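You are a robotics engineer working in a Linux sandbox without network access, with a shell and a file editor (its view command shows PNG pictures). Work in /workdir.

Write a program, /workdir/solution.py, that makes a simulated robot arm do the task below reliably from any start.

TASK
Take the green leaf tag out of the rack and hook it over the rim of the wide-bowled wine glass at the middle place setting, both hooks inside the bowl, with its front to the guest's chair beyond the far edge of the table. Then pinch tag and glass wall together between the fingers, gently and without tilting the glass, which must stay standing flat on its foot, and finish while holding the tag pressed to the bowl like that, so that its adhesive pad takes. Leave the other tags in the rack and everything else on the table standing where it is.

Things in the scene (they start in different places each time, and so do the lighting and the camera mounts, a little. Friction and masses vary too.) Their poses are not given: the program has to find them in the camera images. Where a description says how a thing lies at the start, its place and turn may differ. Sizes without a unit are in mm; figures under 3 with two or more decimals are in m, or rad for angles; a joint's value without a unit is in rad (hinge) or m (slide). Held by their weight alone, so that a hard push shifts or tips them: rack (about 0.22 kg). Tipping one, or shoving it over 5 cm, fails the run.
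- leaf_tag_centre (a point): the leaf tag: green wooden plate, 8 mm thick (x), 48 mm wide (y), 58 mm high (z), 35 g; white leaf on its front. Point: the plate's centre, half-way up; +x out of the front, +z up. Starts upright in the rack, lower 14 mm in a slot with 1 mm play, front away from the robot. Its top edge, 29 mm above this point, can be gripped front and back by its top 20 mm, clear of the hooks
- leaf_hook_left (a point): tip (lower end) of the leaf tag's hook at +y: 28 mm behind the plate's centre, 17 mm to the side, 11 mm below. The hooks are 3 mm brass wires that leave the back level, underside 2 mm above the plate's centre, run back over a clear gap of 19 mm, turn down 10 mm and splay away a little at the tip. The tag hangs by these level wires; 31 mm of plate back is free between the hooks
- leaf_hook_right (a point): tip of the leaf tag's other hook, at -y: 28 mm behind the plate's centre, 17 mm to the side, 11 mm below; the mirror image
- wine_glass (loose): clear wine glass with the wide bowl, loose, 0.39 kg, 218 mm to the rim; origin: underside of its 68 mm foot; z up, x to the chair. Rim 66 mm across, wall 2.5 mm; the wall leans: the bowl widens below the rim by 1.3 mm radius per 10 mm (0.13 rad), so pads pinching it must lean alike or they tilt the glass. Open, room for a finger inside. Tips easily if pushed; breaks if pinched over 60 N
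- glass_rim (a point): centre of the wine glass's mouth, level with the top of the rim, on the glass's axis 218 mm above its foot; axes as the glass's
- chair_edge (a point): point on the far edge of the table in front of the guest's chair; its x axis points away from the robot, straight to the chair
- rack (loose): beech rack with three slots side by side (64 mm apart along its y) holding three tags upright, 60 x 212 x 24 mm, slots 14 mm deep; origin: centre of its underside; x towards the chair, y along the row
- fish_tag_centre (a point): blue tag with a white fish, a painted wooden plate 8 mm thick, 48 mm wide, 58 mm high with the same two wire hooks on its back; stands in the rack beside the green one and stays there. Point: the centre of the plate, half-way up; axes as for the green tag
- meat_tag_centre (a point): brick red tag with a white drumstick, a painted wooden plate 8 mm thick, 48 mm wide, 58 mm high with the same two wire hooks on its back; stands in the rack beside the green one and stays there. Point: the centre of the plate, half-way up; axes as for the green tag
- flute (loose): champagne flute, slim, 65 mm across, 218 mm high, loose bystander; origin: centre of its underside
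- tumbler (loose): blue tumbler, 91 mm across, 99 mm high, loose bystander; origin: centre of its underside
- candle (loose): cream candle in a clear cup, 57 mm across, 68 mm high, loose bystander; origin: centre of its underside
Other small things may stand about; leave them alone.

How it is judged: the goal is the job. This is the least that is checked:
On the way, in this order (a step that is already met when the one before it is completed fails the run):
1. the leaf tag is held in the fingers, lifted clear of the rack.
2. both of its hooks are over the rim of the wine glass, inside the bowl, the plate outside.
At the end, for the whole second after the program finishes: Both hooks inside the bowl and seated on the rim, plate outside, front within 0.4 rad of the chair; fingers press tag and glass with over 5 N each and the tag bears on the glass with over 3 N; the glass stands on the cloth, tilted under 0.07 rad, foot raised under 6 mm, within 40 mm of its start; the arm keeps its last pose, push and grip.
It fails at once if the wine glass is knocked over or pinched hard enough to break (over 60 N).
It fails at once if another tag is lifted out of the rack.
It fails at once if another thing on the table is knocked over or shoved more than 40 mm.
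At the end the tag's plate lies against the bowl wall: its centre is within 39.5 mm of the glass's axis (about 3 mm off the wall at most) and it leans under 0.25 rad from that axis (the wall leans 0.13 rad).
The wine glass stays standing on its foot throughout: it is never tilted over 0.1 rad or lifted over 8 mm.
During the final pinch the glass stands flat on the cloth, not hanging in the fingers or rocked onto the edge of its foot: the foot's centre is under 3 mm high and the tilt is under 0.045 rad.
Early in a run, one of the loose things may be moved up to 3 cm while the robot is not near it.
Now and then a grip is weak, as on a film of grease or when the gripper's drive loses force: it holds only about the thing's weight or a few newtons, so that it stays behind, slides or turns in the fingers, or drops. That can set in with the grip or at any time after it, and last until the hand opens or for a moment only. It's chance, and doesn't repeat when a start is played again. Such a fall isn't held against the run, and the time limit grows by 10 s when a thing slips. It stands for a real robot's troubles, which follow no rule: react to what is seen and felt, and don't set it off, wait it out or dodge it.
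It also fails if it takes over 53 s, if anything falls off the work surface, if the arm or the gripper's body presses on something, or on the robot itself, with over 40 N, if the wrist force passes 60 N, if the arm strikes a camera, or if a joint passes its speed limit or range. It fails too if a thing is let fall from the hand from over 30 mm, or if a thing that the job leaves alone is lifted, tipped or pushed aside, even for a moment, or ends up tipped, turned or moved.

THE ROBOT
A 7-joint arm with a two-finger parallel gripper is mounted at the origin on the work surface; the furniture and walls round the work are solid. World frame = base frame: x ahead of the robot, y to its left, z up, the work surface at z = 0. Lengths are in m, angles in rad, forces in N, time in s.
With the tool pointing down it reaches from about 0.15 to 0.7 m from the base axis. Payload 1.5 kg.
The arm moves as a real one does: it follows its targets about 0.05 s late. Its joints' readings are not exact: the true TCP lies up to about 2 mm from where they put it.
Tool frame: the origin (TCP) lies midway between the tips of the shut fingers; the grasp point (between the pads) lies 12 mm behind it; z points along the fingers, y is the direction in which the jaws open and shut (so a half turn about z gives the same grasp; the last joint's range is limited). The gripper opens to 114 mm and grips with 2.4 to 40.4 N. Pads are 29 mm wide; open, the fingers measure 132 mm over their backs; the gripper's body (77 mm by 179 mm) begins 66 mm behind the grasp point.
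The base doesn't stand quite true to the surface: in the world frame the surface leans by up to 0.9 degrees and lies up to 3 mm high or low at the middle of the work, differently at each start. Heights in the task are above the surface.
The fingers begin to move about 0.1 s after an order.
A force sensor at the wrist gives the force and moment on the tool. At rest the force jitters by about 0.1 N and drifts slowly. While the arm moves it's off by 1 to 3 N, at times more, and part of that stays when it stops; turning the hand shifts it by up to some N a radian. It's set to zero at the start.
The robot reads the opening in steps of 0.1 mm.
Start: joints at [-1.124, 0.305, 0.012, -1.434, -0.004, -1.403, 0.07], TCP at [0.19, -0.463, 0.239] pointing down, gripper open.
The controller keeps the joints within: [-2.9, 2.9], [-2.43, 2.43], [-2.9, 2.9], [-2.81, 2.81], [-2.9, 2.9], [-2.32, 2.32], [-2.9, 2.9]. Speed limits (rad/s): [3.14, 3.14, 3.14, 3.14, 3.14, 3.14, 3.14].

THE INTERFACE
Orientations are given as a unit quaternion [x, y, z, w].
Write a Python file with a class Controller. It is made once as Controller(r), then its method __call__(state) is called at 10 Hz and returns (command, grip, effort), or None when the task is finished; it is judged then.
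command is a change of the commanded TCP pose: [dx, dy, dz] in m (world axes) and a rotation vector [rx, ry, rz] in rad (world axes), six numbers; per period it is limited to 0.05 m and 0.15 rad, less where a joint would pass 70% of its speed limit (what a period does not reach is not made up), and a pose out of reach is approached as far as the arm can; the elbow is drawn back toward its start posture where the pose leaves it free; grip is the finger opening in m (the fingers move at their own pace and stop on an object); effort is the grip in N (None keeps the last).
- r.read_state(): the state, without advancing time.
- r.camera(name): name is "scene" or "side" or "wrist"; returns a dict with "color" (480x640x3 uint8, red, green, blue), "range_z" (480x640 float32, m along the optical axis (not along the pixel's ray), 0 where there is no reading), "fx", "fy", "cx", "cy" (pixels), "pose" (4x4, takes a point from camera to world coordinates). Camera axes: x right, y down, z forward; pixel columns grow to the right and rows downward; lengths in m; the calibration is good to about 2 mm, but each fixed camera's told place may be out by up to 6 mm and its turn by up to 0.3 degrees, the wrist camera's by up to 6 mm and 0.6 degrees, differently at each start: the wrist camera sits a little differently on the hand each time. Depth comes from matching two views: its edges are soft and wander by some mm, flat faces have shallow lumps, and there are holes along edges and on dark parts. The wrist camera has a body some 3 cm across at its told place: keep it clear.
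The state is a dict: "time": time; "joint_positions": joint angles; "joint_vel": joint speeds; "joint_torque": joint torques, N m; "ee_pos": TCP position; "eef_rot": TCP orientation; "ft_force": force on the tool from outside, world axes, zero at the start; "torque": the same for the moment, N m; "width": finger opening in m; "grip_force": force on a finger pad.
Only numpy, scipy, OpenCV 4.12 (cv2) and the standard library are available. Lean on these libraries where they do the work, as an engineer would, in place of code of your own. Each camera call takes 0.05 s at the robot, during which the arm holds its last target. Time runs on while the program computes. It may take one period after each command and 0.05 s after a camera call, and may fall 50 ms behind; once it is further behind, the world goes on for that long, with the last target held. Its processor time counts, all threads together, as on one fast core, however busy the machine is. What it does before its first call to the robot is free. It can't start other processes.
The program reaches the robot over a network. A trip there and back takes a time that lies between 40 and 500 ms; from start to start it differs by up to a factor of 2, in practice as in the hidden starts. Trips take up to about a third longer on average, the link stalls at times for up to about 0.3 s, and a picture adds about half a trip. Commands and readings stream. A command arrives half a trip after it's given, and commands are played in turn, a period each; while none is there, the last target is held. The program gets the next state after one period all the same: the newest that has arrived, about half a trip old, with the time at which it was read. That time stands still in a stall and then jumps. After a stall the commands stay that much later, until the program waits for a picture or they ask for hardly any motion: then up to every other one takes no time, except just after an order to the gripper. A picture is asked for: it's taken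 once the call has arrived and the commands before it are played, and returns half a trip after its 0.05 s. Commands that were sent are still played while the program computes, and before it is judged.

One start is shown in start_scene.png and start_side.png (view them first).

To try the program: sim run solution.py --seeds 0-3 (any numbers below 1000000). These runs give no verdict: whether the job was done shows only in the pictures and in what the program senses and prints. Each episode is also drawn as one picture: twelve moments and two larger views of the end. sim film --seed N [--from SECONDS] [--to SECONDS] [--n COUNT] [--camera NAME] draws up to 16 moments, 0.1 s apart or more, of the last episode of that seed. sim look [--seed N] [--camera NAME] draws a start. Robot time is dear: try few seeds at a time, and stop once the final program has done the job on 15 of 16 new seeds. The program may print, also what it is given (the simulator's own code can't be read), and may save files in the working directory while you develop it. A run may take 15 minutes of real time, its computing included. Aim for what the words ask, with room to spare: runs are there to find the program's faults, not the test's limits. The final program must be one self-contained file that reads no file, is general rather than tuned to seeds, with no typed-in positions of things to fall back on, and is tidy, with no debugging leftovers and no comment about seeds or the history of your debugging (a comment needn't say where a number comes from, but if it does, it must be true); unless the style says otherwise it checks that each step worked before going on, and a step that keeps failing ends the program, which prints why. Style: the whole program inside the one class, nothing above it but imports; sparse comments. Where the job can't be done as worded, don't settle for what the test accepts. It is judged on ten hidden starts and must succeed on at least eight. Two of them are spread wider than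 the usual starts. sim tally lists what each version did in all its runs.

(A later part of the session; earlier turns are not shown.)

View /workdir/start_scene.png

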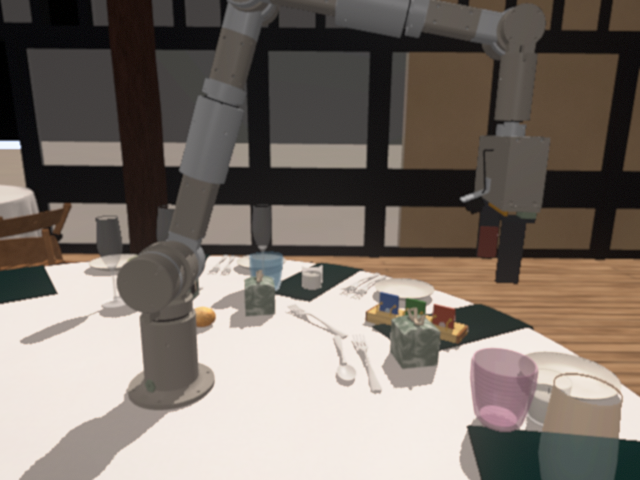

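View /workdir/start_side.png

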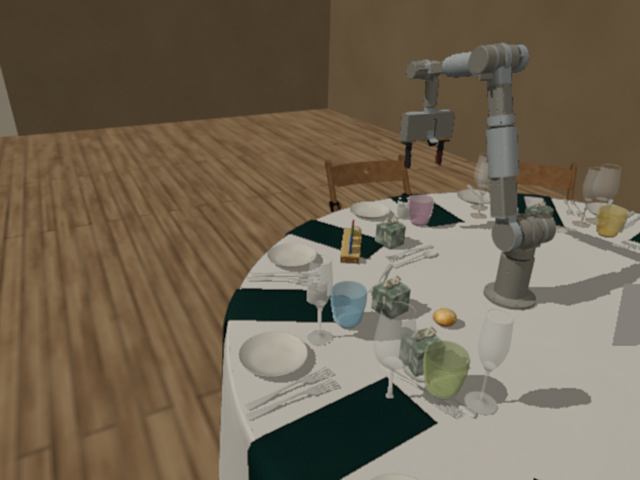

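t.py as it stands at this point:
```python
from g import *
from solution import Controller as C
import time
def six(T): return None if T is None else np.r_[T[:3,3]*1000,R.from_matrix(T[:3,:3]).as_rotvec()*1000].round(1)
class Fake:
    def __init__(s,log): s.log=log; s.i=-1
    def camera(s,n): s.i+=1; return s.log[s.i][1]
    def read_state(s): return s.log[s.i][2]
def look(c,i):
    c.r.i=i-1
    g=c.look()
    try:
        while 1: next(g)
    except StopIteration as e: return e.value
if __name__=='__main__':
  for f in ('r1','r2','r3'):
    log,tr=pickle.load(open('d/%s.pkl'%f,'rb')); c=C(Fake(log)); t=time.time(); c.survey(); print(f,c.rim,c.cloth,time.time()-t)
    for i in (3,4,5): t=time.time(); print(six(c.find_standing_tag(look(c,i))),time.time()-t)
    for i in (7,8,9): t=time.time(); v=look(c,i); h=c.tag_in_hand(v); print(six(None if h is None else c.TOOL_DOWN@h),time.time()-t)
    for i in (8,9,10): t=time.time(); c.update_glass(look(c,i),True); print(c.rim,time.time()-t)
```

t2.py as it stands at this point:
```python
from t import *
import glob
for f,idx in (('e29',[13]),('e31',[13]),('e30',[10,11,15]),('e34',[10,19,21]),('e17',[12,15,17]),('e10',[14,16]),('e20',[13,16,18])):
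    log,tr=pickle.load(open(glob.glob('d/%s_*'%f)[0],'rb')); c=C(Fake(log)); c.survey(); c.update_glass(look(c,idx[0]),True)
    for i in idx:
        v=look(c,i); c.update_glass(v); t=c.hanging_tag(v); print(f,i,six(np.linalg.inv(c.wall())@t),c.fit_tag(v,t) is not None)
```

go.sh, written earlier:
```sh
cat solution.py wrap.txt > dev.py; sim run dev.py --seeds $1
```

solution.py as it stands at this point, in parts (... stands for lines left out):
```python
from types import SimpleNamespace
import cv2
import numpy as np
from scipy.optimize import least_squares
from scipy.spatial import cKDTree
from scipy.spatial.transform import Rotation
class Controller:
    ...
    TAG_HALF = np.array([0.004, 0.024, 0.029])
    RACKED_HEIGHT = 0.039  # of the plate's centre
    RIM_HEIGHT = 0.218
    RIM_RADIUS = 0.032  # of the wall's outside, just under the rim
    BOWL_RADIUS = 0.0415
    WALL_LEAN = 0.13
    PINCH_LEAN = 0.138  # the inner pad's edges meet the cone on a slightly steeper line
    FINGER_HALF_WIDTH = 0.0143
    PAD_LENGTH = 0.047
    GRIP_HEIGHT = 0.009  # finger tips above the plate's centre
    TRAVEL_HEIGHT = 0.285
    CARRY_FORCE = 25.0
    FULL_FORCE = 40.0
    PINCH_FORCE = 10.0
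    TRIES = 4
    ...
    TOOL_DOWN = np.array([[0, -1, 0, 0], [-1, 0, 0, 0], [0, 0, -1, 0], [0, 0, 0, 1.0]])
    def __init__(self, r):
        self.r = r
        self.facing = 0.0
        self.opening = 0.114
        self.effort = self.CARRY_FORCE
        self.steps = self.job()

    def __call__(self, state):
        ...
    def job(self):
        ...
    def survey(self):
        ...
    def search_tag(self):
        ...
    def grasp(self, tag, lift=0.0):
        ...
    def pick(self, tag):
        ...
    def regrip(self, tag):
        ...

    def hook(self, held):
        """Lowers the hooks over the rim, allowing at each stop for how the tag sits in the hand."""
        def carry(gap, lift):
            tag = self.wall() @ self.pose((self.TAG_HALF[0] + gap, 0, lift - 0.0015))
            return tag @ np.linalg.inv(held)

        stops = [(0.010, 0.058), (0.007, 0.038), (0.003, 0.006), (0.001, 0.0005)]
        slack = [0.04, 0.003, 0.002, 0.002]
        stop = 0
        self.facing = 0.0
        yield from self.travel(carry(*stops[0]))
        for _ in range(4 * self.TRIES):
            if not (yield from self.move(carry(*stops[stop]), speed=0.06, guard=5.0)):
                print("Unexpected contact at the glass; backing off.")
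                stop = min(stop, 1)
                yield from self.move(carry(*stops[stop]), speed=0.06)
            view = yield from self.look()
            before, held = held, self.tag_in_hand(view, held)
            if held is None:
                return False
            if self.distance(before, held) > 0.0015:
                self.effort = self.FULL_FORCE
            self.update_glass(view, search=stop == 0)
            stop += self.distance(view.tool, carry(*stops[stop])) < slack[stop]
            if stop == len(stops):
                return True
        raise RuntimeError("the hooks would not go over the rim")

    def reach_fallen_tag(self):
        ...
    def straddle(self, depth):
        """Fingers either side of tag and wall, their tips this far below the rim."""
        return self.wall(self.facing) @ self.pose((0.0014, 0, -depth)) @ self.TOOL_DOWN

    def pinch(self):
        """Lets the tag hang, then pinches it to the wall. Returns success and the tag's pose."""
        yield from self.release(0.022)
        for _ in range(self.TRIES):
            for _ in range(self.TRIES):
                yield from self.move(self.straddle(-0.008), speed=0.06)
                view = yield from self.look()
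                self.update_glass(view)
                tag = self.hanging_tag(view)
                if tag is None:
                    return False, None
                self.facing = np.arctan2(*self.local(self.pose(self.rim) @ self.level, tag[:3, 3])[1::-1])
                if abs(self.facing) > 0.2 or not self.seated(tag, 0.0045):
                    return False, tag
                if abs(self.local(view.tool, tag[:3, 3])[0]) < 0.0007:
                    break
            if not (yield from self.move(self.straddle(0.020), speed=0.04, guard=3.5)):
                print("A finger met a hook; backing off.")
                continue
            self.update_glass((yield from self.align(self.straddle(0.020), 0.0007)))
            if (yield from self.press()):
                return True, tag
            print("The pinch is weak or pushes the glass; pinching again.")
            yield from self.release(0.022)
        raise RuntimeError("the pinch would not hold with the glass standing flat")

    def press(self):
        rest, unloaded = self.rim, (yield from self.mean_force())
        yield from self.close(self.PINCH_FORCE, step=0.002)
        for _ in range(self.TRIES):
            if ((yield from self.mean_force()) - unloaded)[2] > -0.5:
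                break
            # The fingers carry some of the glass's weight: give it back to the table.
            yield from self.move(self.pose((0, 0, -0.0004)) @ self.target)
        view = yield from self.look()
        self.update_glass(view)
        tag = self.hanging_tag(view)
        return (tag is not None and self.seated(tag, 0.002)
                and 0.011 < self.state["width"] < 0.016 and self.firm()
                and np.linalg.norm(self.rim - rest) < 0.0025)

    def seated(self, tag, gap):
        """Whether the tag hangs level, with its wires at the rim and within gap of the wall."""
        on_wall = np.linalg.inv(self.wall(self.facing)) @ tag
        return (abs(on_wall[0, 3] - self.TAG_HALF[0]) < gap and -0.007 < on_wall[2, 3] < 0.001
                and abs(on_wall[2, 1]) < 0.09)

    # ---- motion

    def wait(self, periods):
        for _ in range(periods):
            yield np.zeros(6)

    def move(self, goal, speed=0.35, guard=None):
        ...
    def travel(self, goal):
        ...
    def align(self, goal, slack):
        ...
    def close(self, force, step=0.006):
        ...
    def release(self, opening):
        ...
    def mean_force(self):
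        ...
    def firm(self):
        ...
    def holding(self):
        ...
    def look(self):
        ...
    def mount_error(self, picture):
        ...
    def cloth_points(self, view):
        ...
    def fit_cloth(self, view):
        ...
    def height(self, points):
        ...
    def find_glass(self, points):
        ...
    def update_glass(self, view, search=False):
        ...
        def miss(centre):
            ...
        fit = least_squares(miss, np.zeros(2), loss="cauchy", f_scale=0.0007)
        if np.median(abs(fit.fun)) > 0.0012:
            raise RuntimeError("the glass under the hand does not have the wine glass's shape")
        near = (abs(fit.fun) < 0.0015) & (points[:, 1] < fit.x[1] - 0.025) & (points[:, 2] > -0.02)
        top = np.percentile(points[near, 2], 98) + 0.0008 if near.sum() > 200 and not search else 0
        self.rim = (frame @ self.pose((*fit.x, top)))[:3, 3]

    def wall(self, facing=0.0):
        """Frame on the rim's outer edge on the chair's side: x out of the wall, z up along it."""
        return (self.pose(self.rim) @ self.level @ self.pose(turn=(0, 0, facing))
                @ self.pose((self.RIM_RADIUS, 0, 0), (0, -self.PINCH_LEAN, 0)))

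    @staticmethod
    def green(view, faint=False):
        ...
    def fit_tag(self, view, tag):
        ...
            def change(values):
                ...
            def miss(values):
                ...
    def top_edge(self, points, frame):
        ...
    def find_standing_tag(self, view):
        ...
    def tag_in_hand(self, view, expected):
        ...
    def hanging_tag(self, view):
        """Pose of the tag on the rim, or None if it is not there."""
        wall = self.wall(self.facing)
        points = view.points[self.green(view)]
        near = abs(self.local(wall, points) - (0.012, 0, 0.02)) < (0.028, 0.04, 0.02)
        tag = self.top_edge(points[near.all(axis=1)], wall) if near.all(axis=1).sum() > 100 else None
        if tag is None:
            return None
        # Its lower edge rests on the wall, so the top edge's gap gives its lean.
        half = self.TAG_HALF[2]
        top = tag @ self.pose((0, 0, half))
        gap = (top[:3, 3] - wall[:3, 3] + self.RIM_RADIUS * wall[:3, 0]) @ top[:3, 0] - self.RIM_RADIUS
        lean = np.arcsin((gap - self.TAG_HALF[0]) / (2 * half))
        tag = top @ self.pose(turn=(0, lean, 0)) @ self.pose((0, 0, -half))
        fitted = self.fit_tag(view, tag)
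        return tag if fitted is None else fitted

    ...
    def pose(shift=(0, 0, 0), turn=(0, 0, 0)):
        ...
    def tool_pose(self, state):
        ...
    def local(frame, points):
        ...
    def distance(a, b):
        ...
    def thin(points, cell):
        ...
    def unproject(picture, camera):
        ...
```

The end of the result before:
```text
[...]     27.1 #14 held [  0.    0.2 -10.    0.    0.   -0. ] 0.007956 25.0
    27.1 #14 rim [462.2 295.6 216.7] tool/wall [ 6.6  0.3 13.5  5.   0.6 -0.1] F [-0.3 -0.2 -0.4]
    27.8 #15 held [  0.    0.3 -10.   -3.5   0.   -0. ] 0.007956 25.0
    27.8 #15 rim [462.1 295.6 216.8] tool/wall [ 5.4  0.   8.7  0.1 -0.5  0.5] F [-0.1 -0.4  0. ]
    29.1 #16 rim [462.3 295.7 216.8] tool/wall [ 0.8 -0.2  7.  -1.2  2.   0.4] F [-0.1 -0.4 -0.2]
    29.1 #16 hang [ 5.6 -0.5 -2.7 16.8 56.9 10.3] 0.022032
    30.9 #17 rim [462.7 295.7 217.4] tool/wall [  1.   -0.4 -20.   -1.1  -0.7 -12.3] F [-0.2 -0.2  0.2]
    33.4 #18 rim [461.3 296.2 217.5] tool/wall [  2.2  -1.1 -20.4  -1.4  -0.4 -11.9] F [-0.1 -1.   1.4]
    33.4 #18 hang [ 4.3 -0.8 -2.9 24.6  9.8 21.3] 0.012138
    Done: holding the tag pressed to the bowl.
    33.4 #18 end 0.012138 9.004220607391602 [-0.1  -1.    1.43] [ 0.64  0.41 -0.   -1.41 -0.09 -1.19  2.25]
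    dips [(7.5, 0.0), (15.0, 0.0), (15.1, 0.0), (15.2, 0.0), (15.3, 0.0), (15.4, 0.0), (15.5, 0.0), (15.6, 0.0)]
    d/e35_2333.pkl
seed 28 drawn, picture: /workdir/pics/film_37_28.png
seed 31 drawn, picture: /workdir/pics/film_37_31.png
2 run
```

```bash
cd /workdir; python3 - <<'E'
s=open('solution.py').read()
def rep(a,b):
    global s
    assert a in s,a
    s=s.replace(a,b)
a=s.index("    def press(self):"); b=s.index("    def seated(")
s=s[:a]+'''    def press(self):
        """Closes on tag and wall, and eases the hand until the glass stands as it did."""
        rest, unloaded = self.rim, (yield from self.mean_force())
        yield from self.close(self.PINCH_FORCE, step=0.002)
        nudge = np.zeros(3)
        for _ in range(self.TRIES):
            yield from self.move(self.pose(nudge) @ self.target)
            load = (yield from self.mean_force()) - unloaded
            view = yield from self.look()
            self.update_glass(view)
            back = (rest - self.rim)[:2]
            shift, lifting = np.linalg.norm(back), load[2] < -0.5
            if shift > 0.004 or (shift < 0.0008 and not lifting):
                break
            nudge = np.r_[0.7 * back, -0.0005 * lifting]
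        tag, width = self.hanging_tag(view), self.state["width"]
        print(f"Pinch: {self.state['grip_force']:.1f} N, {1000 * width:.1f} mm wide; "
              f"rim shifted {1000 * shift:.1f} mm, hand bears down {load[2]:.1f} N.")
        return (tag is not None and self.seated(tag, 0.002) and self.firm()
                and 0.011 < width < 0.016 and shift < 0.002)

'''+s[b:]
rep('''        tag = self.top_edge(points[near.all(axis=1)], wall) if near.all(axis=1).sum() > 100 else None
''','''        points = points[near.all(axis=1)]
        tag = self.top_edge(points, wall) if len(points) > 100 else None
''')
rep('''        gap = (top[:3, 3] - wall[:3, 3] + self.RIM_RADIUS * wall[:3, 0]) @ top[:3, 0] - self.RIM_RADIUS
        lean = np.arcsin((gap - self.TAG_HALF[0]) / (2 * half))
''','''        lean = np.arcsin((self.local(wall, top[:3, 3])[0] - self.TAG_HALF[0]) / (2 * half))
''')
rep('''                self.facing = np.arctan2(*self.local(self.pose(self.rim) @ self.level, tag[:3, 3])[1::-1])
''','''                x, y, _ = self.local(self.pose(self.rim) @ self.level, tag[:3, 3])
                self.facing = np.arctan2(y, x)
''')
rep('''        self.facing = 0.0
        self.opening''','''        self.facing = 0.0  # the tag's bearing on the glass; 0 is +x, towards the chair
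        self.opening''')
rep('''        stops = [(0.010''','''        # Gap from the wall and lift above the seat at each stop, and how near the hand must get.
        stops = [(0.010''')
rep("def wall(self, facing=0.0):","def wall(self):")
rep("(0, 0, facing))","(0, 0, self.facing))")
s=s.replace("self.wall(self.facing)","self.wall()")
rep("on the chair's side: x","where the tag goes: x")
open('solution.py','w').write(s)
E
cat solution.py; awk 'length>110' solution.py
```

```text
from types import SimpleNamespace

import cv2
import numpy as np
from scipy.optimize import least_squares
from scipy.spatial import cKDTree
from scipy.spatial.transform import Rotation


class Controller:
    """Hooks the leaf tag over the wine glass and pinches it to the bowl.

    Poses are 4x4 matrices. The steps are generators that yield one pose change a period.
    """

    TAG_HALF = np.array([0.004, 0.024, 0.029])
    RACKED_HEIGHT = 0.039  # of the plate's centre
    RIM_HEIGHT = 0.218
    RIM_RADIUS = 0.032  # of the wall's outside, just under the rim
    BOWL_RADIUS = 0.0415
    WALL_LEAN = 0.13
    PINCH_LEAN = 0.138  # the inner pad's edges meet the cone on a slightly steeper line
    FINGER_HALF_WIDTH = 0.0143
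    PAD_LENGTH = 0.047
    GRIP_HEIGHT = 0.009  # finger tips above the plate's centre
    TRAVEL_HEIGHT = 0.285
    CARRY_FORCE = 25.0
    FULL_FORCE = 40.0
    PINCH_FORCE = 10.0
    TRIES = 4

    # The tool in the tag's frame: fingers down, jaws front to back, camera on the right.
    TOOL_DOWN = np.array([[0, -1, 0, 0], [-1, 0, 0, 0], [0, 0, -1, 0], [0, 0, 0, 1.0]])

    def __init__(self, r):
        self.r = r
        self.facing = 0.0  # the tag's bearing on the glass; 0 is +x, towards the chair
        self.opening = 0.114
        self.effort = self.CARRY_FORCE
        self.steps = self.job()

    def __call__(self, state):
        self.state = state
        try:
            return next(self.steps), self.opening, self.effort
        except StopIteration:
            print("Done: holding the tag pressed to the bowl.")
        except RuntimeError as why:
            print(f"Stopped: {why}")
        return None

    # ---- the job

    def job(self):
        self.survey()
        on_rim = None
        for _ in range(self.TRIES):
            if on_rim is None:
                held = yield from self.pick((yield from self.search_tag()))
                if held is None:
                    continue
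            else:
                held = yield from self.regrip(on_rim)
            if held is not None and (yield from self.hook(held)):
                done, on_rim = yield from self.pinch()
                if done:
                    return
            else:
                print("The tag has slipped out of the fingers.")
                on_rim = yield from self.reach_fallen_tag()
        raise RuntimeError("the tag keeps slipping away")

    def survey(self):
        fixed = [self.unproject(c, c["pose"]) for c in map(self.r.camera, ("scene", "side"))]
        picture = self.r.camera("wrist")
        self.target = self.tool_pose(self.r.read_state())
        self.told_mount = np.linalg.inv(self.target) @ picture["pose"]
        self.mount = self.pose(-self.mount_error(picture)) @ self.told_mount
        self.cloth = np.mean([self.fit_cloth(v) for v in fixed], axis=0)
        self.level = self.pose(turn=(self.cloth[1], -self.cloth[0], 0))
        self.rim = self.find_glass(np.vstack([v.points[v.valid] for v in fixed]))
        if self.rim is None:
            raise RuntimeError("no wide-bowled wine glass in sight")

    def search_tag(self):
        self.opening = 0.114
        for spot in ((0.45, -0.17), (0.45, 0.03), (0.40, -0.33)):
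            yield from self.travel(self.pose((*spot, 0.33)) @ self.TOOL_DOWN)
            tag = self.find_standing_tag((yield from self.look()))
            if tag is not None:
                return tag
        raise RuntimeError("the leaf tag is neither in the rack nor on the glass")

    def grasp(self, tag, lift=0.0):
        return tag @ self.pose((0, 0, self.GRIP_HEIGHT + lift)) @ self.TOOL_DOWN

    def pick(self, tag):
        """Grips the tag and starts it up its slot. Returns its pose in the hand, or None."""
        for _ in range(self.TRIES):
            self.opening = 0.036
            for _ in range(self.TRIES):
                yield from self.move(self.grasp(tag, 0.035))
                view = yield from self.look()
                tag = self.find_standing_tag(view)
                if tag is None:
                    return None
                fitted = self.fit_tag(view, tag)
                if fitted is not None:
                    tag[:3, 3] = fitted[:3, 3]
                if self.distance(view.tool, self.grasp(tag, 0.035)) < 0.006:
                    break
            if not (yield from self.move(self.grasp(tag), speed=0.08, guard=6.0)):
                print("A finger met something at the rack; backing off.")
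                continue
            yield from self.align(self.grasp(tag), 0.001)
            yield from self.close(self.CARRY_FORCE)
            held = np.linalg.inv(self.grasp(np.eye(4)))
            yield from self.move(self.grasp(tag, 0.008), speed=0.05)
            seen = self.tag_in_hand((yield from self.look()), held)
            if seen is not None and self.distance(seen, held) < 0.0045 and self.firm():
                return seen
            print("The grip on the tag is weak; gripping again.")
            yield from self.move(self.grasp(tag, 0.002), speed=0.05, guard=6.0)
            yield from self.release(0.036)
        raise RuntimeError("the tag would not come out of the rack")

    def regrip(self, tag):
        """Lifts a badly hung tag off the rim. Returns its pose in the hand, or None."""
        print("The tag hangs askew; taking it again.")
        if not (yield from self.move(self.grasp(tag, 0.002), speed=0.05, guard=3.5)):
            yield from self.move(self.grasp(tag, 0.045), speed=0.05)
            return None
        yield from self.align(self.grasp(tag, 0.002), 0.001)
        yield from self.close(self.CARRY_FORCE, step=0.003)
        yield from self.move(self.grasp(tag, 0.045), speed=0.05, guard=5.0)
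        return self.tag_in_hand((yield from self.look()), np.linalg.inv(self.grasp(np.eye(4))))

    def hook(self, held):
        """Lowers the hooks over the rim, allowing at each stop for how the tag sits in the hand."""
        def carry(gap, lift):
            tag = self.wall() @ self.pose((self.TAG_HALF[0] + gap, 0, lift - 0.0015))
            return tag @ np.linalg.inv(held)

        # Gap from the wall and lift above the seat at each stop, and how near the hand must get.
        stops = [(0.010, 0.058), (0.007, 0.038), (0.003, 0.006), (0.001, 0.0005)]
        slack = [0.04, 0.003, 0.002, 0.002]
        stop = 0
        self.facing = 0.0
        yield from self.travel(carry(*stops[0]))
        for _ in range(4 * self.TRIES):
            if not (yield from self.move(carry(*stops[stop]), speed=0.06, guard=5.0)):
                print("Unexpected contact at the glass; backing off.")
                stop = min(stop, 1)
                yield from self.move(carry(*stops[stop]), speed=0.06)
            view = yield from self.look()
            before, held = held, self.tag_in_hand(view, held)
            if held is None:
                return False
            if self.distance(before, held) > 0.0015:
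                self.effort = self.FULL_FORCE
            self.update_glass(view, search=stop == 0)
            stop += self.distance(view.tool, carry(*stops[stop])) < slack[stop]
            if stop == len(stops):
                return True
        raise RuntimeError("the hooks would not go over the rim")

    def reach_fallen_tag(self):
        """If the lost tag has caught on the rim, goes over it and returns its pose."""
        yield from self.release(0.034)
        view = yield from self.look()
        self.update_glass(view, search=True)
        tag = self.hanging_tag(view)
        if tag is not None:
            yield from self.move(self.grasp(tag, 0.03), speed=0.06)
        return tag

    def straddle(self, depth):
        """Fingers either side of tag and wall, their tips this far below the rim."""
        return self.wall() @ self.pose((0.0014, 0, -depth)) @ self.TOOL_DOWN

    def pinch(self):
        """Lets the tag hang, then pinches it to the wall. Returns success and the tag's pose."""
        yield from self.release(0.022)
        for _ in range(self.TRIES):
            for _ in range(self.TRIES):
                yield from self.move(self.straddle(-0.008), speed=0.06)
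                view = yield from self.look()
                self.update_glass(view)
                tag = self.hanging_tag(view)
                if tag is None:
                    return False, None
                x, y, _ = self.local(self.pose(self.rim) @ self.level, tag[:3, 3])
                self.facing = np.arctan2(y, x)
                if abs(self.facing) > 0.2 or not self.seated(tag, 0.0045):
                    return False, tag
                if abs(self.local(view.tool, tag[:3, 3])[0]) < 0.0007:
                    break
            if not (yield from self.move(self.straddle(0.020), speed=0.04, guard=3.5)):
                print("A finger met a hook; backing off.")
                continue
            self.update_glass((yield from self.align(self.straddle(0.020), 0.0007)))
            if (yield from self.press()):
                return True, tag
            print("The pinch is weak or pushes the glass; pinching again.")
            yield from self.release(0.022)
        raise RuntimeError("the pinch would not hold with the glass standing flat")

    def press(self):
        """Closes on tag and wall, and eases the hand until the glass stands as it did."""
        rest, unloaded = self.rim, (yield from self.mean_force())
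        yield from self.close(self.PINCH_FORCE, step=0.002)
        nudge = np.zeros(3)
        for _ in range(self.TRIES):
            yield from self.move(self.pose(nudge) @ self.target)
            load = (yield from self.mean_force()) - unloaded
            view = yield from self.look()
            self.update_glass(view)
            back = (rest - self.rim)[:2]
            shift, lifting = np.linalg.norm(back), load[2] < -0.5
            if shift > 0.004 or (shift < 0.0008 and not lifting):
                break
            nudge = np.r_[0.7 * back, -0.0005 * lifting]
        tag, width = self.hanging_tag(view), self.state["width"]
        print(f"Pinch: {self.state['grip_force']:.1f} N, {1000 * width:.1f} mm wide; "
              f"rim shifted {1000 * shift:.1f} mm, hand bears down {load[2]:.1f} N.")
        return (tag is not None and self.seated(tag, 0.002) and self.firm()
                and 0.011 < width < 0.016 and shift < 0.002)

    def seated(self, tag, gap):
        """Whether the tag hangs level, with its wires at the rim and within gap of the wall."""
        on_wall = np.linalg.inv(self.wall()) @ tag
        return (abs(on_wall[0, 3] - self.TAG_HALF[0]) < gap and -0.007 < on_wall[2, 3] < 0.001
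                and abs(on_wall[2, 1]) < 0.09)

    # ---- motion

    def wait(self, periods):
        for _ in range(periods):
            yield np.zeros(6)

    def move(self, goal, speed=0.35, guard=None):
        """Straight, eased move. False if the wrist force changes by more than guard."""
        start, force = self.target.copy(), np.array(self.state["ft_force"])
        shift = goal[:3, 3] - start[:3, 3]
        turn = Rotation.from_matrix(goal[:3, :3] @ start[:3, :3].T).as_rotvec()
        length = np.linalg.norm(shift)
        seconds = max(np.pi / 2 * max(length / speed, np.linalg.norm(turn)), 2.5 * np.sqrt(length))
        eased = 0.5 - 0.5 * np.cos(np.linspace(0, np.pi, int(10 * seconds) + 2))
        for before, after in zip(eased, eased[1:]):
            self.target = self.pose(start[:3, 3] + after * shift, after * turn)
            self.target[:3, :3] = self.target[:3, :3] @ start[:3, :3]
            yield (after - before) * np.r_[shift, turn]
            if guard and np.linalg.norm(self.state["ft_force"] - force) > guard:
                return False
        return True

    def travel(self, goal):
        """Goes to a pose over the top of the glasses."""
        up, over = self.target.copy(), goal.copy()
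        over[2, 3] = max(goal[2, 3], self.TRAVEL_HEIGHT)
        if up[2, 3] < self.TRAVEL_HEIGHT - 0.01:
            up[2, 3] = self.TRAVEL_HEIGHT
            yield from self.move(up)
        yield from self.move(over)
        yield from self.move(goal)

    def align(self, goal, slack):
        for _ in range(self.TRIES):
            yield from self.move(goal, speed=0.06)
            view = yield from self.look()
            if np.linalg.norm((view.tool - goal)[:2, 3]) < slack:
                break
        return view

    def close(self, force, step=0.006):
        self.effort = force
        while self.opening > 0.004:
            self.opening = max(self.opening - step, 0.0)
            yield from self.wait(1)
        self.opening = 0.0
        yield from self.wait(3)

    def release(self, opening):
        self.opening = opening
        yield from self.wait(5)

    def mean_force(self):
        forces = []
        for _ in range(4):
            yield from self.wait(1)
            forces.append(self.state["ft_force"])
        return np.mean(forces, axis=0)

    def firm(self):
        return self.state["grip_force"] > 0.7 * self.effort

    def holding(self):
        return 0.006 < self.state["width"] < 0.011

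    # ---- seeing

    def look(self):
        """Wrist picture at rest; also takes up the drift between target and arm."""
        yield from self.wait(4)
        picture = self.r.camera("wrist")
        self.state = self.r.read_state()
        tool = picture["pose"] @ np.linalg.inv(self.told_mount)
        view = self.unproject(picture, tool @ self.mount)
        view.tool = tool
        drift = Rotation.from_matrix(tool[:3, :3] @ self.target[:3, :3].T).as_rotvec()
        self.target[:3, :3] = Rotation.from_rotvec(0.6 * drift).as_matrix() @ self.target[:3, :3]
        self.target[:3, 3] += 0.6 * (tool - self.target)[:3, 3]
        return view

    def mount_error(self, picture):
        """Where the open fingers appear, less where they are, in the tool frame."""
        view = self.unproject(picture, self.told_mount)
        x, y, z = view.points[view.valid].T
        finger = (z < 0) & (z > -0.075) & (abs(x) < 0.025)
        x, y, z = x[finger], y[finger], z[finger]
        face = y[(abs(z + 0.024) < 0.014) & (abs(x) < 0.005)]
        left, right = np.median(face[face > 0]), np.median(face[face < 0])
        behind = np.maximum(y - left, right - y)
        dx = np.median(x[(abs(behind - 0.006) < 0.0015) & (x > 0.004)]) - self.FINGER_HALF_WIDTH
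        pad_end = (abs(behind - 0.0016) < 0.0006) & (abs(x - dx) < 0.009) & (z < -0.038)
        error = np.array([dx, (left + right) / 2, np.median(z[pad_end]) + self.PAD_LENGTH])
        if not np.linalg.norm(error) < 0.012:
            raise RuntimeError("the wrist camera does not see the fingers where they should be")
        return error

    def cloth_points(self, view):
        points, grey = view.points[::4, ::4], view.color[::4, ::4].min(axis=2)
        low = view.valid[::4, ::4] & (abs(points[..., 2]) < 0.025)
        low &= (points[..., 0] > -0.3) & (np.hypot(points[..., 0], points[..., 1]) < 0.72)
        return points[low & (grey > 0.55 * np.percentile(grey[low], 90))]

    def fit_cloth(self, view):
        points = self.cloth_points(view)
        rows = np.c_[points[:, :2], np.ones(len(points))]
        return least_squares(lambda plane: rows @ plane - points[:, 2], np.zeros(3),
                             loss="cauchy", f_scale=0.001).x

    def height(self, points):
        return points[..., 2] - points[..., :2] @ self.cloth[:2] - self.cloth[2]

    def find_glass(self, points):
        """Rough rim centre: bowl-high points ahead of the robot vote for the bowl's axis."""
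        depth = self.RIM_HEIGHT - self.height(points)
        ahead = (points[:, 0] > 0.25) & (points[:, 0] < 0.8) & (abs(points[:, 1]) < points[:, 0] + 0.2)
        points = self.thin(points[ahead & (depth > 0.012) & (depth < 0.085)], 0.005)
        if len(points) < 50:
            return None
        depth = self.RIM_HEIGHT - self.height(points)
        radius = np.minimum(self.RIM_RADIUS + self.WALL_LEAN * depth, self.BOWL_RADIUS)
        grid = np.mgrid[0.25:0.8:0.004, -0.6:0.6:0.004].reshape(2, -1).T
        pairs = cKDTree(grid).sparse_distance_matrix(cKDTree(points[:, :2]), 0.05, output_type="ndarray")
        miss = pairs["v"] - radius[pairs["j"]]
        votes = np.bincount(pairs["i"], np.exp(-(miss / 0.004) ** 2) - 1.5 * (miss < -0.008), len(grid))
        if votes.max() < 100:
            return None
        axis = grid[votes.argmax()]
        return np.r_[axis, axis @ self.cloth[:2] + self.cloth[2] + self.RIM_HEIGHT]

    def update_glass(self, view, search=False):
        """Fits the bowl's cone, and takes the rim's height from the top of the near wall."""
        points = view.points[view.valid & ~self.green(view)]
        points = points[np.linalg.norm(points - self.rim, axis=1) < 0.16]
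        in_tool = self.local(view.tool, points)
        points = points[(abs(in_tool[:, 0]) > 0.018) | (in_tool[:, 2] > 0.004)]
        rim = self.rim.copy()
        if search:
            rim = self.find_glass(points)
            if rim is None:
                raise RuntimeError("the wine glass is not under the wrist camera")
            cloth = self.cloth_points(view)
            cloth = cloth[np.linalg.norm(cloth[:, :2] - rim[:2], axis=1) < 0.2]
            rim[2] += np.median(self.height(cloth))
        frame = self.pose(rim) @ self.level
        points = self.local(frame, points)
        points = points[(points[:, 2] < 0.005) & (points[:, 2] > -0.045)]

        def miss(centre):
            radius = self.RIM_RADIUS - self.WALL_LEAN * points[:, 2]
            return np.linalg.norm(points[:, :2] - centre, axis=1) - radius

        points = points[abs(miss(0)) < 0.01]
        if len(points) < 200:
            raise RuntimeError("the wine glass is out of sight")
        fit = least_squares(miss, np.zeros(2), loss="cauchy", f_scale=0.0007)
        if np.median(abs(fit.fun)) > 0.0012:
            raise RuntimeError("the glass under the hand does not have the wine glass's shape")
        near = (abs(fit.fun) < 0.0015) & (points[:, 1] < fit.x[1] - 0.025) & (points[:, 2] > -0.02)
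        top = np.percentile(points[near, 2], 98) + 0.0008 if near.sum() > 200 and not search else 0
        self.rim = (frame @ self.pose((*fit.x, top)))[:3, 3]

    def wall(self):
        """Frame on the rim's outer edge where the tag goes: x out of the wall, z up along it."""
        return (self.pose(self.rim) @ self.level @ self.pose(turn=(0, 0, self.facing))
                @ self.pose((self.RIM_RADIUS, 0, 0), (0, -self.PINCH_LEAN, 0)))

    @staticmethod
    def green(view, faint=False):
        """Leaf-green pixels; faint also admits those washed out by glare."""
        red, green, blue = cv2.split(cv2.blur(view.color, (3, 3)).astype(np.float32))
        excess = green - np.maximum(red, blue)
        if faint:
            return view.valid & (excess > 1)
        return view.valid & (excess > 4 + 0.06 * green) & (excess > 0.9 * abs(red - blue))

    def fit_tag(self, view, tag):
        """Slides and turns the plate in its own plane to meet its top and near edge faces."""
        points = view.points[self.green(view, faint=True)]
        for slack in (0.02, 0.004):
            inside = self.local(tag, points)
            slab = self.TAG_HALF + (-0.0015, slack, slack)
            inside = inside[(abs(inside) < slab).all(axis=1)]
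            if len(inside) < 100:
                return None

            def change(values):
                return self.pose((0, values[0], values[1]), (values[2] / 0.03, 0, 0))

            def miss(values):
                beyond = (abs(self.local(change(values), inside)) - self.TAG_HALF)[:, 1:]
                return np.linalg.norm(np.maximum(beyond, 0), axis=1) + np.minimum(beyond.max(axis=1), 0)

            coarse = least_squares(miss, np.zeros(3), loss="soft_l1", f_scale=0.001, x_scale=0.01)
            fit = least_squares(miss, coarse.x, loss="cauchy", f_scale=0.0005, x_scale=0.01)
            side = self.local(change(fit.x), inside)
            tag = tag @ change(fit.x)
        on_side = (abs(abs(side[:, 1]) - self.TAG_HALF[1]) < 0.002) & (abs(side[:, 2]) < 0.025)
        return tag if np.mean(abs(fit.fun) < 0.002) > 0.6 and on_side.sum() > 15 else None

    def top_edge(self, points, frame):
        """Pose of an upright plate from points on it, or None if they have another shape."""
        points = self.local(frame, points)
        top = np.percentile(points[:, 2], 80)
        edge = points[points[:, 2] > top - 0.006, :2]
        middle = edge.mean(axis=0)
        along = np.linalg.svd(edge - middle, full_matrices=False)[2][0]
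        along *= np.sign(along[1])
        ends = np.percentile((edge - middle) @ along, [1, 99])
        thickness = np.ptp(np.percentile((edge - middle) @ [along[1], -along[0]], [3, 97]))
        if not (0.03 < np.ptp(ends) < 0.058 and thickness < 0.014):
            return None
        return frame @ self.pose((*(middle + ends.mean() * along), top - self.TAG_HALF[2]),
                                 (0, 0, np.arctan2(-along[0], along[1])))

    def find_standing_tag(self, view):
        cloth = np.median(self.height(self.cloth_points(view)))
        height = self.height(view.points) - cloth
        mask = self.green(view) & (height > 0.035) & (height < 0.085)
        count, labels = cv2.connectedComponents(cv2.dilate(mask.astype(np.uint8), np.ones((5, 5))))
        sizes = np.bincount(labels[mask], minlength=count)
        for label in sorted(np.flatnonzero(sizes > 60), key=lambda i: -sizes[i]):
            tag = self.top_edge(view.points[mask & (labels == label)], self.level)
            if tag is None or abs(self.height(tag[:3, 3]) - cloth - self.RACKED_HEIGHT) > 0.01:
                continue
            # A plate stands free, unlike a green streak on the lid of a box.
            x, y, z = self.local(tag, view.points[view.valid & (height > 0.05)]).T
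            across = abs(x[(abs(x) < 0.025) & (abs(y) < 0.02) & (abs(z - self.TAG_HALF[2]) < 0.008)])
            if np.mean(across > 0.008) < 0.15:
                return tag
        return None

    def tag_in_hand(self, view, expected):
        """The tag's pose in the tool frame, or None if it is not between the fingers."""
        tag = self.fit_tag(view, view.tool @ expected) if self.holding() else None
        return None if tag is None else np.linalg.inv(view.tool) @ tag

    def hanging_tag(self, view):
        """Pose of the tag on the rim, or None if it is not there."""
        wall = self.wall()
        points = view.points[self.green(view)]
        near = abs(self.local(wall, points) - (0.012, 0, 0.02)) < (0.028, 0.04, 0.02)
        points = points[near.all(axis=1)]
        tag = self.top_edge(points, wall) if len(points) > 100 else None
        if tag is None:
            return None
        # Its lower edge rests on the wall, so the top edge's gap gives its lean.
        half = self.TAG_HALF[2]
        top = tag @ self.pose((0, 0, half))
        lean = np.arcsin((self.local(wall, top[:3, 3])[0] - self.TAG_HALF[0]) / (2 * half))
        tag = top @ self.pose(turn=(0, lean, 0)) @ self.pose((0, 0, -half))
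        fitted = self.fit_tag(view, tag)
        return tag if fitted is None else fitted

    # ---- geometry

    @staticmethod
    def pose(shift=(0, 0, 0), turn=(0, 0, 0)):
        matrix = np.eye(4)
        matrix[:3, :3] = Rotation.from_rotvec(turn).as_matrix()
        matrix[:3, 3] = shift
        return matrix

    def tool_pose(self, state):
        return self.pose(state["ee_pos"], Rotation.from_quat(state["eef_rot"]).as_rotvec())

    @staticmethod
    def local(frame, points):
        return (points - frame[:3, 3]) @ frame[:3, :3]

    @staticmethod
    def distance(a, b):
        """Shift between two poses, with a turn counted at an arm of 30 mm."""
        turn = Rotation.from_matrix(a[:3, :3].T @ b[:3, :3]).magnitude()
        return np.hypot(np.linalg.norm((a - b)[:3, 3]), 0.03 * turn)

    @staticmethod
    def thin(points, cell):
        keys = np.floor(points / cell).astype(np.int64) @ [1 << 24, 1 << 12, 1]
        return points[np.unique(keys, return_index=True)[1]]

    @staticmethod
    def unproject(picture, camera):
        depth = picture["range_z"]
        rows, columns = np.indices(depth.shape, dtype=np.float32)
        points = np.dstack([(columns - picture["cx"]) / picture["fx"] * depth,
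                            (rows - picture["cy"]) / picture["fy"] * depth, depth])
        return SimpleNamespace(points=cv2.transform(points, camera[:3]),
                               valid=depth > 0, color=picture["color"])
```

```bash
cd /workdir; python3 - <<'E'
s=open('solution.py').read()
def rep(a,b):
    global s
    assert a in s,a
    s=s.replace(a,b)
rep('''            before, held = held, self.tag_in_hand(view, held)
            if held is None:
                return False
            if self.distance(before, held) > 0.0015:
                self.effort = self.FULL_FORCE
''','''            if not self.holding():
                return False
            seen = self.tag_in_hand(view, held)
            if seen is None:
                continue
            if self.distance(seen, held) > 0.0015:
                self.effort = self.FULL_FORCE
            held = seen
''')
rep('''        return self.tag_in_hand((yield from self.look()), np.linalg.inv(self.grasp(np.eye(4))))
''','''        return np.linalg.inv(self.grasp(np.eye(4))) if self.holding() else None
''')
rep('''        """The tag's pose in the tool frame, or None if it is not between the fingers."""''','''        """The tag's pose in the tool frame, or None if it is not seen between the fingers."""''')
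rep("np.linalg.norm(error) < 0.012","np.all(abs(error) < 0.01)")
rep('''        for spot in ((0.45, -0.17), (0.45, 0.03), (0.40, -0.33)):
            yield from self.travel(self.pose((*spot, 0.33)) @ self.TOOL_DOWN)''','''        for viewpoint in self.VIEWPOINTS:
            yield from self.travel(self.pose(viewpoint) @ self.TOOL_DOWN)''')
rep("    CARRY_FORCE = 25.0\n","    VIEWPOINTS = ((0.45, -0.17, 0.33), (0.45, 0.03, 0.33), (0.40, -0.33, 0.33))\n    CARRY_FORCE = 25.0\n")
open('solution.py','w').write(s)
E
sim run solution.py --seeds 100-107 | grep -v "printed:"
```

```text
seed 100: ran (26.72 s, 0.2 s of it while the program computed)
  peaks (forces smoothed over 0.04 s; joint_speed as a share of its limit): {'wrist_N': 2.66, 'joint_speed': 0.37}
    Pinch: 9.2 N, 13.7 mm wide; rim shifted 0.8 mm, hand bears down -1.2 N.
    Done: holding the tag pressed to the bowl.
seed 101: ran (25.01 s, 0.14 s of it while the program computed)
  peaks (forces smoothed over 0.04 s; joint_speed as a share of its limit): {'wrist_N': 1.48, 'joint_speed': 0.37}
    Pinch: 9.2 N, 12.3 mm wide; rim shifted 0.5 mm, hand bears down 1.1 N.
    Done: holding the tag pressed to the bowl.
seed 102: ran (29.17 s, 0.15 s of it while the program computed)
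  peaks (forces smoothed over 0.04 s; joint_speed as a share of its limit): {'wrist_N': 1.82, 'joint_speed': 0.37}
    The grip on the tag is weak; gripping again.
    Pinch: 9.2 N, 14.0 mm wide; rim shifted 0.7 mm, hand bears down 0.6 N.
    Done: holding the tag pressed to the bowl.
seed 103: ran (26.49 s, 0.14 s of it while the program computed)
  peaks (forces smoothed over 0.04 s; joint_speed as a share of its limit): {'wrist_N': 5.35, 'joint_speed': 0.37}
    Pinch: 9.5 N, 13.7 mm wide; rim shifted 1.0 mm, hand bears down 0.4 N.
    Done: holding the tag pressed to the bowl.
seed 104: ran (23.03 s, 0.17 s of it while the program computed)
  peaks (forces smoothed over 0.04 s; joint_speed as a share of its limit): {'wrist_N': 1.46, 'joint_speed': 0.37}
    Pinch: 9.1 N, 13.9 mm wide; rim shifted 0.4 mm, hand bears down 1.0 N.
    Done: holding the tag pressed to the bowl.
seed 105: ran (22.92 s, 0.16 s of it while the program computed)
  peaks (forces smoothed over 0.04 s; joint_speed as a share of its limit): {'wrist_N': 2.16, 'joint_speed': 0.37}
    Pinch: 9.1 N, 13.6 mm wide; rim shifted 0.3 mm, hand bears down 0.2 N.
    Done: holding the tag pressed to the bowl.
seed 106: ran (19.73 s, 0.1 s of it while the program computed)
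  peaks (forces smoothed over 0.04 s; joint_speed as a share of its limit): {'wrist_N': 1.53, 'joint_speed': 0.37}
    Stopped: the tag keeps slipping away
seed 107: ran (25.31 s, 0.14 s of it while the program computed)
  peaks (forces smoothed over 0.04 s; joint_speed as a share of its limit): {'wrist_N': 1.18, 'joint_speed': 0.37}
    Pinch: 9.2 N, 13.7 mm wide; rim shifted 0.8 mm, hand bears down 0.1 N.
    Done: holding the tag pressed to the bowl.
seed 100 drawn, picture: /workdir/pics/film_45_100.png
seed 101 drawn, picture: /workdir/pics/film_45_101.png
seed 102 drawn, picture: /workdir/pics/film_45_102.png
seed 103 drawn, picture: /workdir/pics/film_45_103.png
seed 104 drawn, picture: /workdir/pics/film_45_104.png
seed 105 drawn, picture: /workdir/pics/film_45_105.png
seed 106 drawn, picture: /workdir/pics/film_45_106.png
seed 107 drawn, picture: /workdir/pics/film_45_107.png
8 run
```

```bash
cd /workdir; bash go.sh 106 | cut -c1-140; cat > t2.py <<'E'
from t import *
import glob,os
f=max(glob.glob('d/e*'),key=os.path.getmtime)
log,tr=pickle.load(open(f,'rb')); c=C(Fake(log)); c.survey(); ims=[]
for i in (3,4):
    v=look(c,i); m=c.green(v); im=v.color[...,::-1].copy(); k=im.copy(); k[m]=(255,0,255); k[~v.valid]=(0,255,255); ims.append(hs([im,k]))
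print(v.color[240:330:10,345:366:4].reshape(9,-1))
cv2.imwrite('a.png',vs(ims))
E
python3 t2.py
```

View /workdir/a.png

```text
seed 106: ran (19.82 s, 0.06 s of it while the program computed)
  peaks (forces smoothed over 0.04 s; joint_speed as a share of its limit): {'wrist_N': 1.53, 'joint_speed': 0.37}
  printed:
    3.5 #3 stand [ 481.  -217.3   34.     8.6  -10.2 -233.6]
    5.3 #4 stand None
    7.8 #5 stand [ 480.8 -217.2   34.     8.7  -10.2 -236.4]
    9.6 #6 stand None
    12.2 #7 stand [ 481.2 -216.8   34.1    8.6  -10.2 -218.2]
    14.0 #8 stand None
    16.5 #9 stand [ 481.2 -216.7   34.     8.7  -10.1 -243.9]
    18.4 #10 stand None
    Stopped: the tag keeps slipping away
    18.4 #10 end 0.036005999999999996 0.0 [-0.51  0.01  0.15] [-0.36  0.49 -0.01 -1.62  0.02 -1.02  1.44]
    dips []
    d/e37_2543.pkl
seed 106 drawn, picture: /workdir/pics/film_46_106.png
1 run
[[ 78  95  65  86 108  70  79 105  66 200 162  96 196 159  96 199 160  98]
 [ 82 101  67  96 130  81  82 107  68 211 169 130 207 167 126 208 167 126]
 [ 90  99  72  86 102  68  85  95  68 218 176 132 209 169 129 211 169 131]
 [ 98 104  77  97 106  77  95 101  75 217 175 134 205 166 130 208 168 132]
 [100 106  76 101 105  78  97  98  73 151 122  98 147 122  98 145 123  97]
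 [ 98 107  79 101 109  81  96  99  79 209 170 131 203 163 129 201 165 127]
 [ 89 105  75  89 101  74  76  83  62 216 175 136 202 162 125 205 165 126]
 [ 94 126  83 100 142  90  87 125  77 214 173 131 206 166 126 210 169 131]
 [ 83 122  78  89 133  82 175 165 152 195 176 163 197 178 165 195 175 163]]
```

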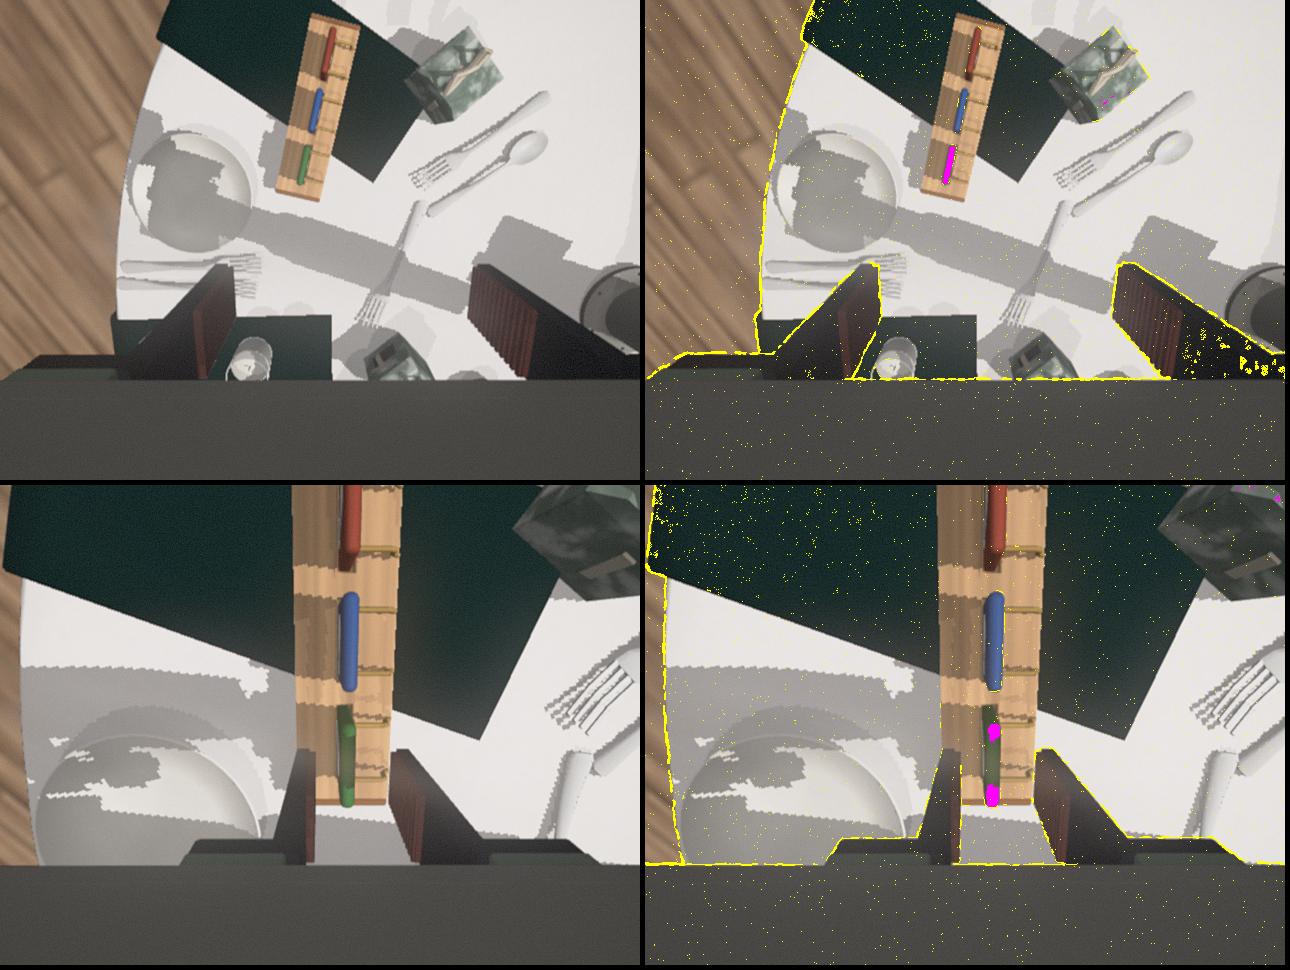

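```bash
cd /workdir; cp solution.py old.py; python3 - <<'E'
s=open('solution.py').read()
def rep(a,b):
    global s
    assert a in s,a
    s=s.replace(a,b)
a=s.index("    def green(view, faint"); b=s.index("    def fit_tag(")
s=s[:a]+'''    def green(view, vivid=False):
        """Pixels that may be the tag, even in glare or shade; vivid keeps only the sure ones."""
        red, green, blue = cv2.split(cv2.blur(view.color, (3, 3)).astype(np.float32))
        if vivid:
            return view.valid & (green - np.maximum(red, blue) > 4 + 0.06 * green)
        return view.valid & (green - (red + blue) / 2 > 3) & (green > 0.9 * red) & (green > blue)

'''+s[b:]
rep("self.green(view, faint=True)","self.green(view)")
rep("~self.green(view)]","~self.green(view, vivid=True)]")
rep("(height > 0.035) & (height < 0.085)","(height > 0.052) & (height < 0.085)")
rep('''        near = abs(self.local(wall, points) - (0.012, 0, 0.02)) < (0.028, 0.04, 0.02)
        points = points[near.all(axis=1)]
''','''        near = (abs(self.local(wall, points) - (0.012, 0, 0.023)) < (0.028, 0.04, 0.015)).all(axis=1)
        _, across, ahead = self.local(view.tool, points).T
        points = points[near & ((abs(across) < self.state["width"] / 2) | (ahead > 0.004))]
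''')
rep('''raise RuntimeError("the tag keeps slipping away")''','''raise RuntimeError("the tag keeps getting lost")''')
rep('''                if held is None:
                    continue
''','''                if held is None:
                    print("The tag is not where it was seen; looking again.")
                    continue
''')
open('solution.py','w').write(s)
E
cat > t2.py <<'E'
from t import *
import glob,old
np.set_printoptions(precision=1)
def cmp(a,b):
    if a is None or b is None: return '-' if a is b else ('NEW' if b is None else 'LOST')
    d=six(np.linalg.inv(b)@a); return '.' if abs(d[:3]).max()<.5 and abs(d[3:]).max()<20 else str(d)
for f in sorted(glob.glob('d/e*'),key=lambda f:int(f[3:].split('_')[0])):
    log,tr=pickle.load(open(f,'rb')); c=C(Fake(log)); c.survey(); o=old.Controller(Fake(log)); o.survey(); out=[]; first=True
    h0=np.linalg.inv(c.grasp(np.eye(4)))
    for i in range(3,len(log)-1):
        v=look(c,i); look(o,i); w=log[i][2]['width']; near=np.linalg.norm(v.tool[:3,3]-c.rim)<.11
        if not near and w>.02:
            a,b=c.find_standing_tag(v),o.find_standing_tag(v)
            if w<.05 and a is not None and b is not None: a,b=c.fit_tag(v,a),o.fit_tag(v,b)
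            out.append('S'+cmp(a,b))
        if .006<w<.011: out.append('H'+cmp(c.tag_in_hand(v,h0),o.tag_in_hand(v,h0)))
        if near:
            try: c.update_glass(v,first); o.update_glass(v,first); first=False
            except RuntimeError as e: out.append('err'); continue
            if abs(c.rim-o.rim).max()>.0002: out.append('G%s'%((c.rim-o.rim)*1000))
            if w>.011: out.append('R'+cmp(c.hanging_tag(v),o.hanging_tag(v)))
    print(f[2:5],*out)
E
python3 t2.py
```

```text
e4_ S. S. S- H. H. H. H. H. H. R. R. R. R. R.
e5_ S[-0.   0.6 -0.2 -0.   0.  -5.1] S. S- H. H. H. H. H. R. R. R. R. R.
e6_ S. S. S- H. H. H. H. H. R. R. R. R. R. R.
e7_ S[-0.   0.7 -0.1 -0.  -0.  -9. ] S. S- H. H. H. H. H. R. R. R. R.
e8_ S. S. S- H. H. H. H. H. R. R. R. R.
e9_ S[-0.   0.8 -0.1  0.  -0.  13.9] S. S- H. H. H. H. H. R. R. R. R.
e10 S. S. S- H. H. H. H. H. H. H. H. R. R. R.
e11 S. S. S- H. H. H. H. H. R. R. R. R.
e12 S[ 0.  -0.8 -0.  -0.  -0.   8.2] S. S- H. H. H. H. H. H. H. R. R. R. R. R.
e13 S[ 0.1  1.1 -0.1  0.   0.  -0. ] S. S- H. H. H. H. H. H. R. R. R. R.
e14 S[-0.1  0.5 -0.1 -0.  -0.   8.2] S. S- H. H. H. H. H. R. R. R. R. R.
e15 S. S. S- S- H. H. H. H. H. H. R. R. R. R.
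e16 S. S. S- H. H. H. H. H. H. R. R. R.
e17 S. S. S- H. H. H. H. H. H. R. R. R. R. R. R.
e18 S. S. S- S- H. H. H. H. H. H. R. R. R.
e19 S. S. S- S- H. H. H. H. H. H. R. R. R.
e20 S[-0.   0.6  0.   0.  -0.  -2. ] S. S- S- H. H. H. H. H. H. R. R. R. R. R. R.
e21 S. S. S- S- H. S. S- H. H. H. H. H. H. R. R. R. R.
e22 S[ -128.6    16.4     4.5     0.     -0.  -1408. ] S. S- S- S- H. S. S- H. H. H. H. H. H. R. R. R. R.
e23 S. S. S- H. H. S-
e24 S. S. S- S- H. H. S-
e25 S. S. S- S- H. H. S-
e26 S[-0.2 -0.5 -0.2 -0.   0.  -0.8] S. S- S- H. H. S-
e27 S. S. S- H. H. S[  0.    1.2  -0.4  -0.   -0.  -20.8]
e28 S[ -131.5   182.9     3.4     0.     -0.  -1173.6] S. S- S- H. H. S-
e29 S. S. S- S- H. S. S- H. H. R. SNEW S- S-
e30 S. S. S- S- H. H. R. R. R. R. R. R.
e31 S[ 0.1 -0.5 -0.  -0.   0.  -9.9] S. S- S- H. S. S- H. H. R. S- S- S- S- SNEW S- S-
e32 S. S. S- S- S- H. H. H. H. H. R. R. H. H. H. H. H. R. R. R. R. R.
e33 S. S. S- H. H. R. R. R. R. err
e34 S. S. S- S- H. H. R[-0.1 -1.6  0.2  4.   0.3  0.2] R. R. R. H. H. H. H. H. R. R. R.
e35 S. S. S- H. H. R. R. H. H. H. H. H. R. R. R.
e36 S. S. S- S- H. H. R. R. H. H. H. H. H. R. R. R.
e37 S. SNEW S. SNEW S. SNEW S. SNEW
```

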